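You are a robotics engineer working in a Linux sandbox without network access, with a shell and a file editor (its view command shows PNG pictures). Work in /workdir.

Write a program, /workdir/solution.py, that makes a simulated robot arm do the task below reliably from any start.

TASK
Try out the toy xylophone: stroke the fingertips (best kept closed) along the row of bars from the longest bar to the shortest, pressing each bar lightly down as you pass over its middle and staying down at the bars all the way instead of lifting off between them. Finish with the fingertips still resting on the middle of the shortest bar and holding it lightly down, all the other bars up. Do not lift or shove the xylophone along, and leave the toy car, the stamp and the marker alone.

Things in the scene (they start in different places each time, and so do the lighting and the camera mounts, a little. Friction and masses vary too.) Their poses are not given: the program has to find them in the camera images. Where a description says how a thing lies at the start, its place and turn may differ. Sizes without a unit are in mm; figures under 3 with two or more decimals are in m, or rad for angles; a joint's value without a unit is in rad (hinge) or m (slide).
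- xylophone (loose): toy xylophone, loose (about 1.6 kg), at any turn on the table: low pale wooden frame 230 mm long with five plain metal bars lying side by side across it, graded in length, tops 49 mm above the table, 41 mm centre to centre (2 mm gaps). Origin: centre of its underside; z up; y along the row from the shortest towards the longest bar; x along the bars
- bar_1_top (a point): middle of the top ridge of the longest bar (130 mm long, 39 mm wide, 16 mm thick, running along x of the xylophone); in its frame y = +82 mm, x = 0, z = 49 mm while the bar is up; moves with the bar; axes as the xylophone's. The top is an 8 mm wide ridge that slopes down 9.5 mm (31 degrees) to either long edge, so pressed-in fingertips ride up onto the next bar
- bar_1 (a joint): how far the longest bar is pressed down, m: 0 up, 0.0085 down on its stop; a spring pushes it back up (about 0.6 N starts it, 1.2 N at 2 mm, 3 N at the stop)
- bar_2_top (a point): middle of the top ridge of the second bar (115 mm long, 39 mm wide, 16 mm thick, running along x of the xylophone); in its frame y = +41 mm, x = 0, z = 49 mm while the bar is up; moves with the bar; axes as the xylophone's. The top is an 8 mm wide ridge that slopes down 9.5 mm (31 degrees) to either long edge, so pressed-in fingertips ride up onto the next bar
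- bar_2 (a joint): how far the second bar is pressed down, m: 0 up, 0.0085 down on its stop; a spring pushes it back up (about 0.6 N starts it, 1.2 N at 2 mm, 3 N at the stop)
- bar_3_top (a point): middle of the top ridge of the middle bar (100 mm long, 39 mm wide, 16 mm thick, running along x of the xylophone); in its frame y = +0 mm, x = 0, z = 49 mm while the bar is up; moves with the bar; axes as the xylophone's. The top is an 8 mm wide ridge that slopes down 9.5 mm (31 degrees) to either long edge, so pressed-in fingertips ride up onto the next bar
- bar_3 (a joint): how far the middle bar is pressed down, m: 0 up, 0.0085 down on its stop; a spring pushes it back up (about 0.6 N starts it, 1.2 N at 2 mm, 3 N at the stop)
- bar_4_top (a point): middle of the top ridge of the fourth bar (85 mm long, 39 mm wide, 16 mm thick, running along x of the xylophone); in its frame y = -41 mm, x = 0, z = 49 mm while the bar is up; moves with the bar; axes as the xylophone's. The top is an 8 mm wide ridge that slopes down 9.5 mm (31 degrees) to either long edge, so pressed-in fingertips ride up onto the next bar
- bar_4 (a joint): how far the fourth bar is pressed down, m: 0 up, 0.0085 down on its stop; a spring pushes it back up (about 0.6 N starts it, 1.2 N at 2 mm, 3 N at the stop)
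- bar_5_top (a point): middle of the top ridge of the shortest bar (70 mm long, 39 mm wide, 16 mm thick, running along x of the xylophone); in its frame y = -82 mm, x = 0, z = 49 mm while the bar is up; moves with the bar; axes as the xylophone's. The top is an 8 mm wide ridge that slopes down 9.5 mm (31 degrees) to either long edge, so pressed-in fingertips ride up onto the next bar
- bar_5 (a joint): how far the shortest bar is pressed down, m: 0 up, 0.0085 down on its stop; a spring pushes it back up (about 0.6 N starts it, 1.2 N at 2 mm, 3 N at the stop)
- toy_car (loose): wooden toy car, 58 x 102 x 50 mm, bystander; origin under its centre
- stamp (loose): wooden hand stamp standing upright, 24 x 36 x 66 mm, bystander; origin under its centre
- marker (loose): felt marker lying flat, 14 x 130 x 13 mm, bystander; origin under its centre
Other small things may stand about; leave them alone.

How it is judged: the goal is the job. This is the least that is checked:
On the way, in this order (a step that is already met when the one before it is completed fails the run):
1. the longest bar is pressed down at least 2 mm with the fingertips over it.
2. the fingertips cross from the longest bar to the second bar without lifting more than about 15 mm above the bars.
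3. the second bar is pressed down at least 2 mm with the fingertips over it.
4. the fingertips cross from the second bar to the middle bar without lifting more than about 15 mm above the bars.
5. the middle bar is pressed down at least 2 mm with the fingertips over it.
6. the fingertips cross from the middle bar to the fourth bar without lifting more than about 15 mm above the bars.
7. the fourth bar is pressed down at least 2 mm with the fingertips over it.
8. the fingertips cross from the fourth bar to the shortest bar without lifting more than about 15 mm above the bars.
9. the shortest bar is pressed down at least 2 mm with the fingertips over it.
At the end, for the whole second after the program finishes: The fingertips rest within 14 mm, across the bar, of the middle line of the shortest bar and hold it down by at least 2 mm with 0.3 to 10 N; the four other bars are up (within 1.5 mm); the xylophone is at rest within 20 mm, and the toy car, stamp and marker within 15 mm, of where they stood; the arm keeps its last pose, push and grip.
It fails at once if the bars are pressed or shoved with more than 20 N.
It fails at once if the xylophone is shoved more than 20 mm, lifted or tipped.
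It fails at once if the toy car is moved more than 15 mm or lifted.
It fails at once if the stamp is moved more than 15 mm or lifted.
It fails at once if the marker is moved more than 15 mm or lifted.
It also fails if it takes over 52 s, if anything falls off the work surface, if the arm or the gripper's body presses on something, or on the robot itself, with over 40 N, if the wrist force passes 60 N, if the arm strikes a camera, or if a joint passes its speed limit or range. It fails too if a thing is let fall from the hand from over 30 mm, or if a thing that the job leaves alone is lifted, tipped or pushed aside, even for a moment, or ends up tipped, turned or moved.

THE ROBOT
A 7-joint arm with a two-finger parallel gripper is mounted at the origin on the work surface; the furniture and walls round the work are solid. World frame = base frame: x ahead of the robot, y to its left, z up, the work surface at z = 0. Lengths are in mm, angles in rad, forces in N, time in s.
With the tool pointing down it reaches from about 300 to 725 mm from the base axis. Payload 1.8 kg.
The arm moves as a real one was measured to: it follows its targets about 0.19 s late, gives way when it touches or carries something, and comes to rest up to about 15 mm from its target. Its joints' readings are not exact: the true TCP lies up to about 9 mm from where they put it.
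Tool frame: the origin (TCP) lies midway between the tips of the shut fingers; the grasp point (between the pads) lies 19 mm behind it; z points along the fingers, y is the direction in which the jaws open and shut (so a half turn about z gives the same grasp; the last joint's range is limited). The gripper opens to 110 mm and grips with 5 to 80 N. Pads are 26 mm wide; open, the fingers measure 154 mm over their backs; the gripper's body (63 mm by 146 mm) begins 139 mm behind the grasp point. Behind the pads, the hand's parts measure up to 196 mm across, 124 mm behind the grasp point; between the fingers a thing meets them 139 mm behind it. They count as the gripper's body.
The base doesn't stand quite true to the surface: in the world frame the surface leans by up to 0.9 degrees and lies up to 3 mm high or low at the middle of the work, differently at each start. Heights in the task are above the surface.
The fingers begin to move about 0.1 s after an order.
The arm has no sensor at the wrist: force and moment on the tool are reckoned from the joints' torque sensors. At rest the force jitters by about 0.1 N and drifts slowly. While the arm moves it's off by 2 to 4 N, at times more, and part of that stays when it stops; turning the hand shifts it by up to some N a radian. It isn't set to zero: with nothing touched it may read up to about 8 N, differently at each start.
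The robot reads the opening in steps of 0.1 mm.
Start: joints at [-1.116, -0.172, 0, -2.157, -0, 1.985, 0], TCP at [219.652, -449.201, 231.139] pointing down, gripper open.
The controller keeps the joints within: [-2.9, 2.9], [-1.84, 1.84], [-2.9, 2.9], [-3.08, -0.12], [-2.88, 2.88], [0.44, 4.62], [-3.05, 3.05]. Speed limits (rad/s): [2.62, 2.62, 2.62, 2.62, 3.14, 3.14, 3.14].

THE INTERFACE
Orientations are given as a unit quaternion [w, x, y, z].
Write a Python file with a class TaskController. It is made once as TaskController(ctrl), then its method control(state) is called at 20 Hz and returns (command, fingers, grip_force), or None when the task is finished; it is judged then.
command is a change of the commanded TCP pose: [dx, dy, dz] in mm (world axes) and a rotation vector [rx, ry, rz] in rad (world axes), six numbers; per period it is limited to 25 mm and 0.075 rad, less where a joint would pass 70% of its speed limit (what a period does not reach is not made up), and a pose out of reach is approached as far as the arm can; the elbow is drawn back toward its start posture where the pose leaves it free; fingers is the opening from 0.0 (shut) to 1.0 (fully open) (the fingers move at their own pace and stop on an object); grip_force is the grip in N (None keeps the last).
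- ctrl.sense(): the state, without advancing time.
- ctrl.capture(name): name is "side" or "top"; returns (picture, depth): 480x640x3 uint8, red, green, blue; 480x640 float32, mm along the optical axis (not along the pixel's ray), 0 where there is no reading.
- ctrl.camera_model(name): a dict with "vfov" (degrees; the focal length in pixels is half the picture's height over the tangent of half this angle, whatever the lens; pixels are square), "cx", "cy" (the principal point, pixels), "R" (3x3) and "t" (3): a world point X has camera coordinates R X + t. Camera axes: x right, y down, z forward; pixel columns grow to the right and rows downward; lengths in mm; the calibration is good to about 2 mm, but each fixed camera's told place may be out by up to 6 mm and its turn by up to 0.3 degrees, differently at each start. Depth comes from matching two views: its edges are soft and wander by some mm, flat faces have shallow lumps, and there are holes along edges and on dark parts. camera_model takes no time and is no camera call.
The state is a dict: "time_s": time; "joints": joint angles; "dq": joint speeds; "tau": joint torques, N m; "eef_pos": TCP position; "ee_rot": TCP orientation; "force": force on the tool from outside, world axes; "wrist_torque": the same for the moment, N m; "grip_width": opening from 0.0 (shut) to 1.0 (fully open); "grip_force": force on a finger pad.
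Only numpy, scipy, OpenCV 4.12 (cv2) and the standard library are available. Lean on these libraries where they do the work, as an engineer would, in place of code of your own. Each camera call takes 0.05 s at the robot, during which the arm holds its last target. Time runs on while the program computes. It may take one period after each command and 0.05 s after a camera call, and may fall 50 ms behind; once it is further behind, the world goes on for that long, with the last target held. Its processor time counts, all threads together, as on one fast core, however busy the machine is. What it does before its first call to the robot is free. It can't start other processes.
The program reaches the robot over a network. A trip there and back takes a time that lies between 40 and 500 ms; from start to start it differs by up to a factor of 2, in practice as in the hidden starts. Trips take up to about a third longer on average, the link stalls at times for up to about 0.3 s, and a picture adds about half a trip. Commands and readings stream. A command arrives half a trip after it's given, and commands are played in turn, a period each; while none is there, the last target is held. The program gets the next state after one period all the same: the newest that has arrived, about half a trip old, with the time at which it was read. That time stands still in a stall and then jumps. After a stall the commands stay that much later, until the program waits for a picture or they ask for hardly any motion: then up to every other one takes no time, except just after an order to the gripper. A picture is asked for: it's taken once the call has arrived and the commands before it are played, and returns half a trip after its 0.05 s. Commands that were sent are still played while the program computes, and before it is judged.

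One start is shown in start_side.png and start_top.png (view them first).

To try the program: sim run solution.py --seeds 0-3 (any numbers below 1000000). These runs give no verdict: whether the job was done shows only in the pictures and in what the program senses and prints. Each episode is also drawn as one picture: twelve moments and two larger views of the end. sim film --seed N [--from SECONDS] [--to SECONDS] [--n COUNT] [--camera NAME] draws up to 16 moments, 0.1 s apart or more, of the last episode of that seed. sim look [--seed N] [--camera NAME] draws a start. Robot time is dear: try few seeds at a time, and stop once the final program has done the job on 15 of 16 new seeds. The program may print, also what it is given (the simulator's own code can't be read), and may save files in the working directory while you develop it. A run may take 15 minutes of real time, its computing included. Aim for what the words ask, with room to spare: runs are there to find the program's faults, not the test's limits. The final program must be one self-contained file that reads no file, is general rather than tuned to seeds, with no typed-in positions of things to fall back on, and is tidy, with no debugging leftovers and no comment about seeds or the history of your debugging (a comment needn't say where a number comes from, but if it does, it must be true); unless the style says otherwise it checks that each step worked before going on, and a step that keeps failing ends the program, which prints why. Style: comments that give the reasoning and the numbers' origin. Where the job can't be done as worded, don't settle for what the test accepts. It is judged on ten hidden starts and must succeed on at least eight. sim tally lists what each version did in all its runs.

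View /workdir/start_side.png

View /workdir/start_top.png

```bash
cd /workdir; ls -la; sim --help; sim run --help; sim look --help; python3 -V; nproc
```

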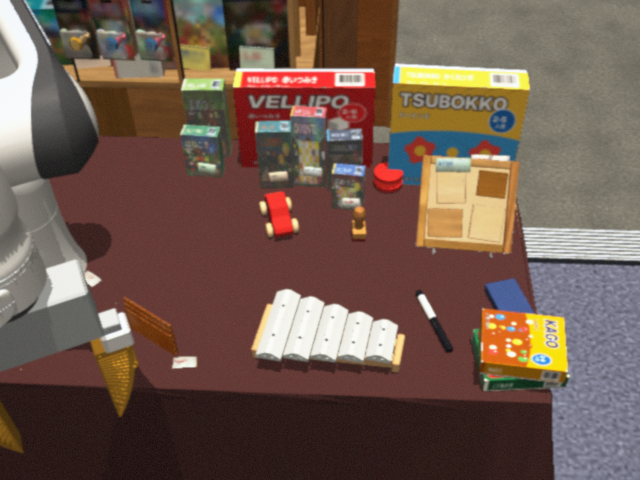

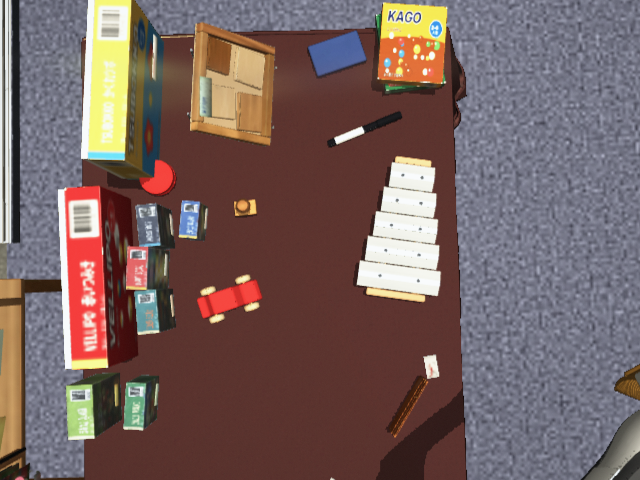

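```text
total 904
drwxr-xr-x  3 agent agent   4096 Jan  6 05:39 .
drwxr-xr-x 23 root  root    4096 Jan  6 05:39 ..
drwxr-xr-x  2 agent agent   4096 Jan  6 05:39 pics
-rw-r--r--  1 agent agent 481567 Jan  1  1970 start_side.png
-rw-r--r--  1 agent agent 426344 Jan  1  1970 start_top.png
usage: sim [-h] {run,look,film,tally} ...

positional arguments:
  {run,look,film,tally}

options:
  -h, --help            show this help message and exit
usage: sim run [-h] [--seeds SEEDS] [--film] program

positional arguments:
  program

options:
  -h, --help     show this help message and exit
  --seeds SEEDS
  --film
usage: sim look [-h] [--seed SEED] [--camera CAMERA]

options:
  -h, --help       show this help message and exit
  --seed SEED
  --camera CAMERA
Python 3.13.15
4
```

```bash
cd /workdir; mkdir -p data; cat > grab.py <<'E'
import numpy as np, pickle, time, os
class TaskController:
    def __init__(s, ctrl):
        s.c=ctrl
    def control(s, st):
        d={'st':st}
        for n in ('top','side'):
            d[n]=[s.c.capture(n) for _ in range(2)]
            d[n+'_m']=s.c.camera_model(n)
        print(st, d['top_m'], d['side_m'], s.c.sense()['time_s'])
        k=len(os.listdir('/workdir/data'))
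        pickle.dump(d,open('/workdir/data/g%d_%d.pkl'%(k,int(abs(d['top_m']['t'][0])*100)),'wb'))
        return None
E
sim run grab.py --seeds 0-5; ls data pics; sim tally
```

```text
seed 0: ran (1.95 s)
  peaks (forces smoothed over 0.04 s; joint_speed as a share of its limit): {'wrist_N': 0.05, 'joint_speed': 0.0}
  printed:
    {'time_s': 0.0, 'joints': array([-1.11600347e+00, -1.72421455e-01,  1.58700100e-04, -2.15574187e+00,
           -2.42040699e-07,  1.98526287e+00,  1.90506669e-05]), 'dq': array([-0.00259052, -0.00030842, -0.00222094,  0.00043158,  0.00072099,
            0.0042488 ,  0.00069744]), 'tau': array([ -1.69079665, -28.63829622,  -1.8432938 ,  27.31569894,
             0.33543559,   3.3364823 ,   0.10058162]), 'eef_pos': array([ 219.96970053, -449.6823764 ,  231.96521209]), 'ee_rot': array([ 5.25827032e-04,  8.48350849e-01, -5.29433560e-01,  8.16683178e-04]), 'force': array([ 2.10255577,  2.43826406, -3.98184525]), 'wrist_torque': array([ 0.36521964, -0.15911467,  0.09418036]), 'grip_force': 0.0, 'grip_width': 0.9995294117647058} {'vfov': 32.1594087506122, 'cx': 316.6194537896367, 'cy': 228.143496539107, 'R': array([[ 0.00268098, -0.99997381, -0.00672278],
           [-0.99744403, -0.00219405, -0.07141842],
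           [ 0.0714018 ,  0.00689707, -0.99742379]]), 't': array([1.09549725e+00, 5.20259589e+02, 1.34150958e+03])} {'vfov': 33.23350558750507, 'cx': 326.0050925912395, 'cy': 245.36525691050022, 'R': array([[ 9.99701117e-01,  1.72153269e-02, -1.73582829e-02],
           [-6.18608138e-05, -7.08240918e-01, -7.05970820e-01],
           [-2.44473647e-02,  7.05760891e-01, -7.08028171e-01]]), 't': array([-494.75454692,   28.63615119, 1381.03673331])} 0.6167
seed 1: ran (1.77 s)
  peaks (forces smoothed over 0.04 s; joint_speed as a share of its limit): {'wrist_N': 0.06, 'joint_speed': 0.0}
  printed:
    {'time_s': 0.0, 'joints': array([-1.11599778e+00, -1.72412345e-01,  1.09953843e-04, -2.15575539e+00,
            3.31146099e-06,  1.98529406e+00, -5.20355647e-06]), 'dq': array([-0.0021167 , -0.00048767,  0.00262958,  0.00195793,  0.00172375,
            0.00096774,  0.00112202]), 'tau': array([  1.1513161 , -27.60308916,   1.08956194,  24.85581863,
             0.88389721,   2.3470341 ,  -0.05239274]), 'eef_pos': array([ 219.9541594 , -449.69462405,  231.95701743]), 'ee_rot': array([ 5.23193835e-04,  8.48345678e-01, -5.29441837e-01,  8.23374982e-04]), 'force': array([-0.07972894, -3.46727708, -1.05760677]), 'wrist_torque': array([-0.00380573,  0.00978736, -0.05313634]), 'grip_force': 0.0, 'grip_width': 0.9995294117647058} {'vfov': 32.1594087506122, 'cx': 316.6194537896367, 'cy': 228.143496539107, 'R': array([[-0.01922159, -0.99979254,  0.00673912],
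           [-0.99921356,  0.01897578, -0.03481629],
           [ 0.03468119, -0.00740305, -0.99937101]]), 't': array([  -5.87497689,  486.96011335, 1352.59272226])} {'vfov': 33.23350558750507, 'cx': 326.0050925912395, 'cy': 245.36525691050022, 'R': array([[ 0.99885138,  0.04309902, -0.0209378 ],
           [ 0.01743139, -0.73387669, -0.67905902],
           [-0.04463254,  0.67791407, -0.73378502]]), 't': array([-496.23558447,   -2.39912445, 1403.40431167])} 0.45
seed 2: ran (2.07 s)
  peaks (forces smoothed over 0.04 s; joint_speed as a share of its limit): {'wrist_N': 0.05, 'joint_speed': 0.0}
  printed:
    {'time_s': 0.0, 'joints': array([-1.11597454e+00, -1.72408857e-01,  1.76417314e-04, -2.15574284e+00,
           -1.00565495e-05,  1.98530658e+00,  3.04019677e-06]), 'dq': array([ 1.46732210e-03,  1.04818061e-03,  1.67194291e-03, -1.90965260e-03,
            1.24146933e-03,  3.88729224e-04,  6.02787538e-05]), 'tau': array([-7.34669726e-02, -2.84282108e+01, -1.97473296e-01,  2.66346880e+01,
            5.10140966e-01,  2.87526501e+00,  1.92205650e-02]), 'eef_pos': array([ 219.99372896, -449.68568277,  231.96232089]), 'ee_rot': array([ 5.38893163e-04,  8.48368397e-01, -5.29405412e-01,  8.26292591e-04]), 'force': array([-0.1715327 , -0.38165638, -3.72124404]), 'wrist_torque': array([ 0.11776598, -0.27185395,  0.02065358]), 'grip_force': 0.0, 'grip_width': 0.9995294117647058} {'vfov': 32.1594087506122, 'cx': 316.6194537896367, 'cy': 228.143496539107, 'R': array([[-0.02937765, -0.9994504 , -0.01535771],
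           [-0.99699551,  0.03040025, -0.07124447],
           [ 0.0716722 ,  0.01321857, -0.99734065]]), 't': array([   5.07339724,  504.23684172, 1363.49283935])} {'vfov': 33.23350558750507, 'cx': 326.0050925912395, 'cy': 245.36525691050022, 'R': array([[ 0.99967637,  0.02419977, -0.00784432],
           [ 0.01132267, -0.69938581, -0.71465466],
           [-0.02278069,  0.71433456, -0.69943347]]), 't': array([-517.12767173,   47.22394962, 1391.05686935])} 0.7417
seed 3: ran (1.77 s)
  peaks (forces smoothed over 0.04 s; joint_speed as a share of its limit): {'wrist_N': 0.08, 'joint_speed': 0.0}
  printed:
    {'time_s': 0.0, 'joints': array([-1.11598681e+00, -1.72419162e-01,  2.36188503e-04, -2.15574640e+00,
            2.02219779e-05,  1.98528972e+00,  6.89388771e-06]), 'dq': array([ 2.52235236e-04,  1.23949108e-03, -5.83492331e-04, -1.36115942e-03,
            1.66056995e-05, -1.50773196e-03,  5.77941952e-04]), 'tau': array([ -1.33646439, -25.98371316,  -1.5703323 ,  24.03475011,
             0.57028018,   2.35837385,   0.07367204]), 'eef_pos': array([ 220.01867878, -449.666413  ,  231.96430043]), 'ee_rot': array([ 5.28785522e-04,  8.48376502e-01, -5.29392432e-01,  8.26641528e-04]), 'force': array([1.49832145, 0.75231998, 1.62113933]), 'wrist_torque': array([-0.01658223, -0.11726599,  0.06197008]), 'grip_force': 0.0, 'grip_width': 0.9995294117647058} {'vfov': 32.1594087506122, 'cx': 316.6194537896367, 'cy': 228.143496539107, 'R': array([[-0.01243061, -0.9998932 , -0.00768544],
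           [-0.99748596,  0.01293622, -0.06967369],
           [ 0.06976567,  0.00680003, -0.99754023]]), 't': array([  -4.49420483,  499.33716681, 1356.53726162])} {'vfov': 33.23350558750507, 'cx': 326.0050925912395, 'cy': 245.36525691050022, 'R': array([[ 9.98775727e-01,  3.52153898e-02,  3.47407967e-02],
           [ 4.94672588e-02, -7.13739227e-01, -6.98662512e-01],
           [ 1.92196637e-04,  6.99525691e-01, -7.14607424e-01]]), 't': array([-513.7159986 ,    1.53384753, 1377.55901885])} 0.45
seed 4: ran (1.87 s)
  peaks (forces smoothed over 0.04 s; joint_speed as a share of its limit): {'wrist_N': 0.04, 'joint_speed': 0.0}
  printed:
    {'time_s': 0.0, 'joints': array([-1.11599498e+00, -1.72414409e-01,  1.13586798e-04, -2.15573660e+00,
            5.95460803e-06,  1.98528655e+00, -1.99874111e-05]), 'dq': array([-0.00085262, -0.00073421, -0.00112126,  0.00083146,  0.00098753,
           -0.0012078 , -0.00013132]), 'tau': array([  2.34258611, -27.20903628,   2.20197414,  25.67376926,
             1.75383152,   2.89063288,   0.18609099]), 'eef_pos': array([ 219.96011011, -449.69795386,  231.96627924]), 'ee_rot': array([ 5.25966114e-04,  8.48350996e-01, -5.29433304e-01,  8.29506237e-04]), 'force': array([-4.58900509, -1.07366876, -0.99157233]), 'wrist_torque': array([-0.18513079,  0.6448058 ,  0.1995071 ]), 'grip_force': 0.0, 'grip_width': 0.9995294117647058} {'vfov': 32.1594087506122, 'cx': 316.6194537896367, 'cy': 228.143496539107, 'R': array([[-0.03284102, -0.99941885,  0.00913395],
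           [-0.99734735,  0.03217624, -0.06529125],
           [ 0.06495941, -0.01125395, -0.99782445]]), 't': array([  -2.55293239,  525.09826636, 1336.76538667])} {'vfov': 33.23350558750507, 'cx': 326.0050925912395, 'cy': 245.36525691050022, 'R': array([[ 0.99918846,  0.03985383,  0.00583932],
           [ 0.03291563, -0.72433716, -0.68865974],
           [-0.02321609,  0.68829307, -0.72506114]]), 't': array([-512.24467526,   14.24285454, 1393.81908095])} 0.5417
seed 5: ran (2.04 s)
  peaks (forces smoothed over 0.04 s; joint_speed as a share of its limit): {'wrist_N': 0.07, 'joint_speed': 0.0}
  printed:
    {'time_s': 0.0, 'joints': array([-1.11598528e+00, -1.72418932e-01,  1.58385174e-04, -2.15576279e+00,
            8.34725818e-06,  1.98527690e+00, -2.37464521e-05]), 'dq': array([-0.00124477, -0.00310306,  0.00083724, -0.00087484,  0.00115543,
           -0.00315936, -0.0010895 ]), 'tau': array([  0.70955863, -26.36154684,   0.46718049,  24.09317996,
             1.19852862,   1.63173625,  -0.24183859]), 'eef_pos': array([ 219.97804423, -449.67351804,  231.95528766]), 'ee_rot': array([ 5.19988001e-04,  8.48366000e-01, -5.29409290e-01,  8.14783419e-04]), 'force': array([-0.10881475, -2.62528224, -0.75441404]), 'wrist_torque': array([-0.93261448,  0.11218415, -0.24641943]), 'grip_force': 0.0, 'grip_width': 0.9995294117647058} {'vfov': 32.1594087506122, 'cx': 316.6194537896367, 'cy': 228.143496539107, 'R': array([[-0.01986191, -0.99974729, -0.0105289 ],
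           [-0.99663647,  0.02063535, -0.07930901],
           [ 0.07950624,  0.00891826, -0.99679447]]), 't': array([  -3.18647942,  509.27802376, 1357.66078635])} {'vfov': 33.23350558750507, 'cx': 326.0050925912395, 'cy': 245.36525691050022, 'R': array([[ 0.99870525,  0.04898686, -0.01371505],
           [ 0.02430545, -0.69634455, -0.71729597],
           [-0.04468848,  0.7160339 , -0.69663361]]), 't': array([-495.80555389,   31.59378946, 1399.27935297])} 0.7167
6 run
data:
g0_449.pkl
g1_109.pkl
g2_587.pkl
g3_507.pkl
g4_255.pkl
g5_318.pkl

pics:
version 1, grab.py: 6 runs, on seeds 0-5; peak wrist force 0 N, highest fall 0 mm, largest shift of a thing to be left alone 0 mm
The program as it stands hasn't run.
```

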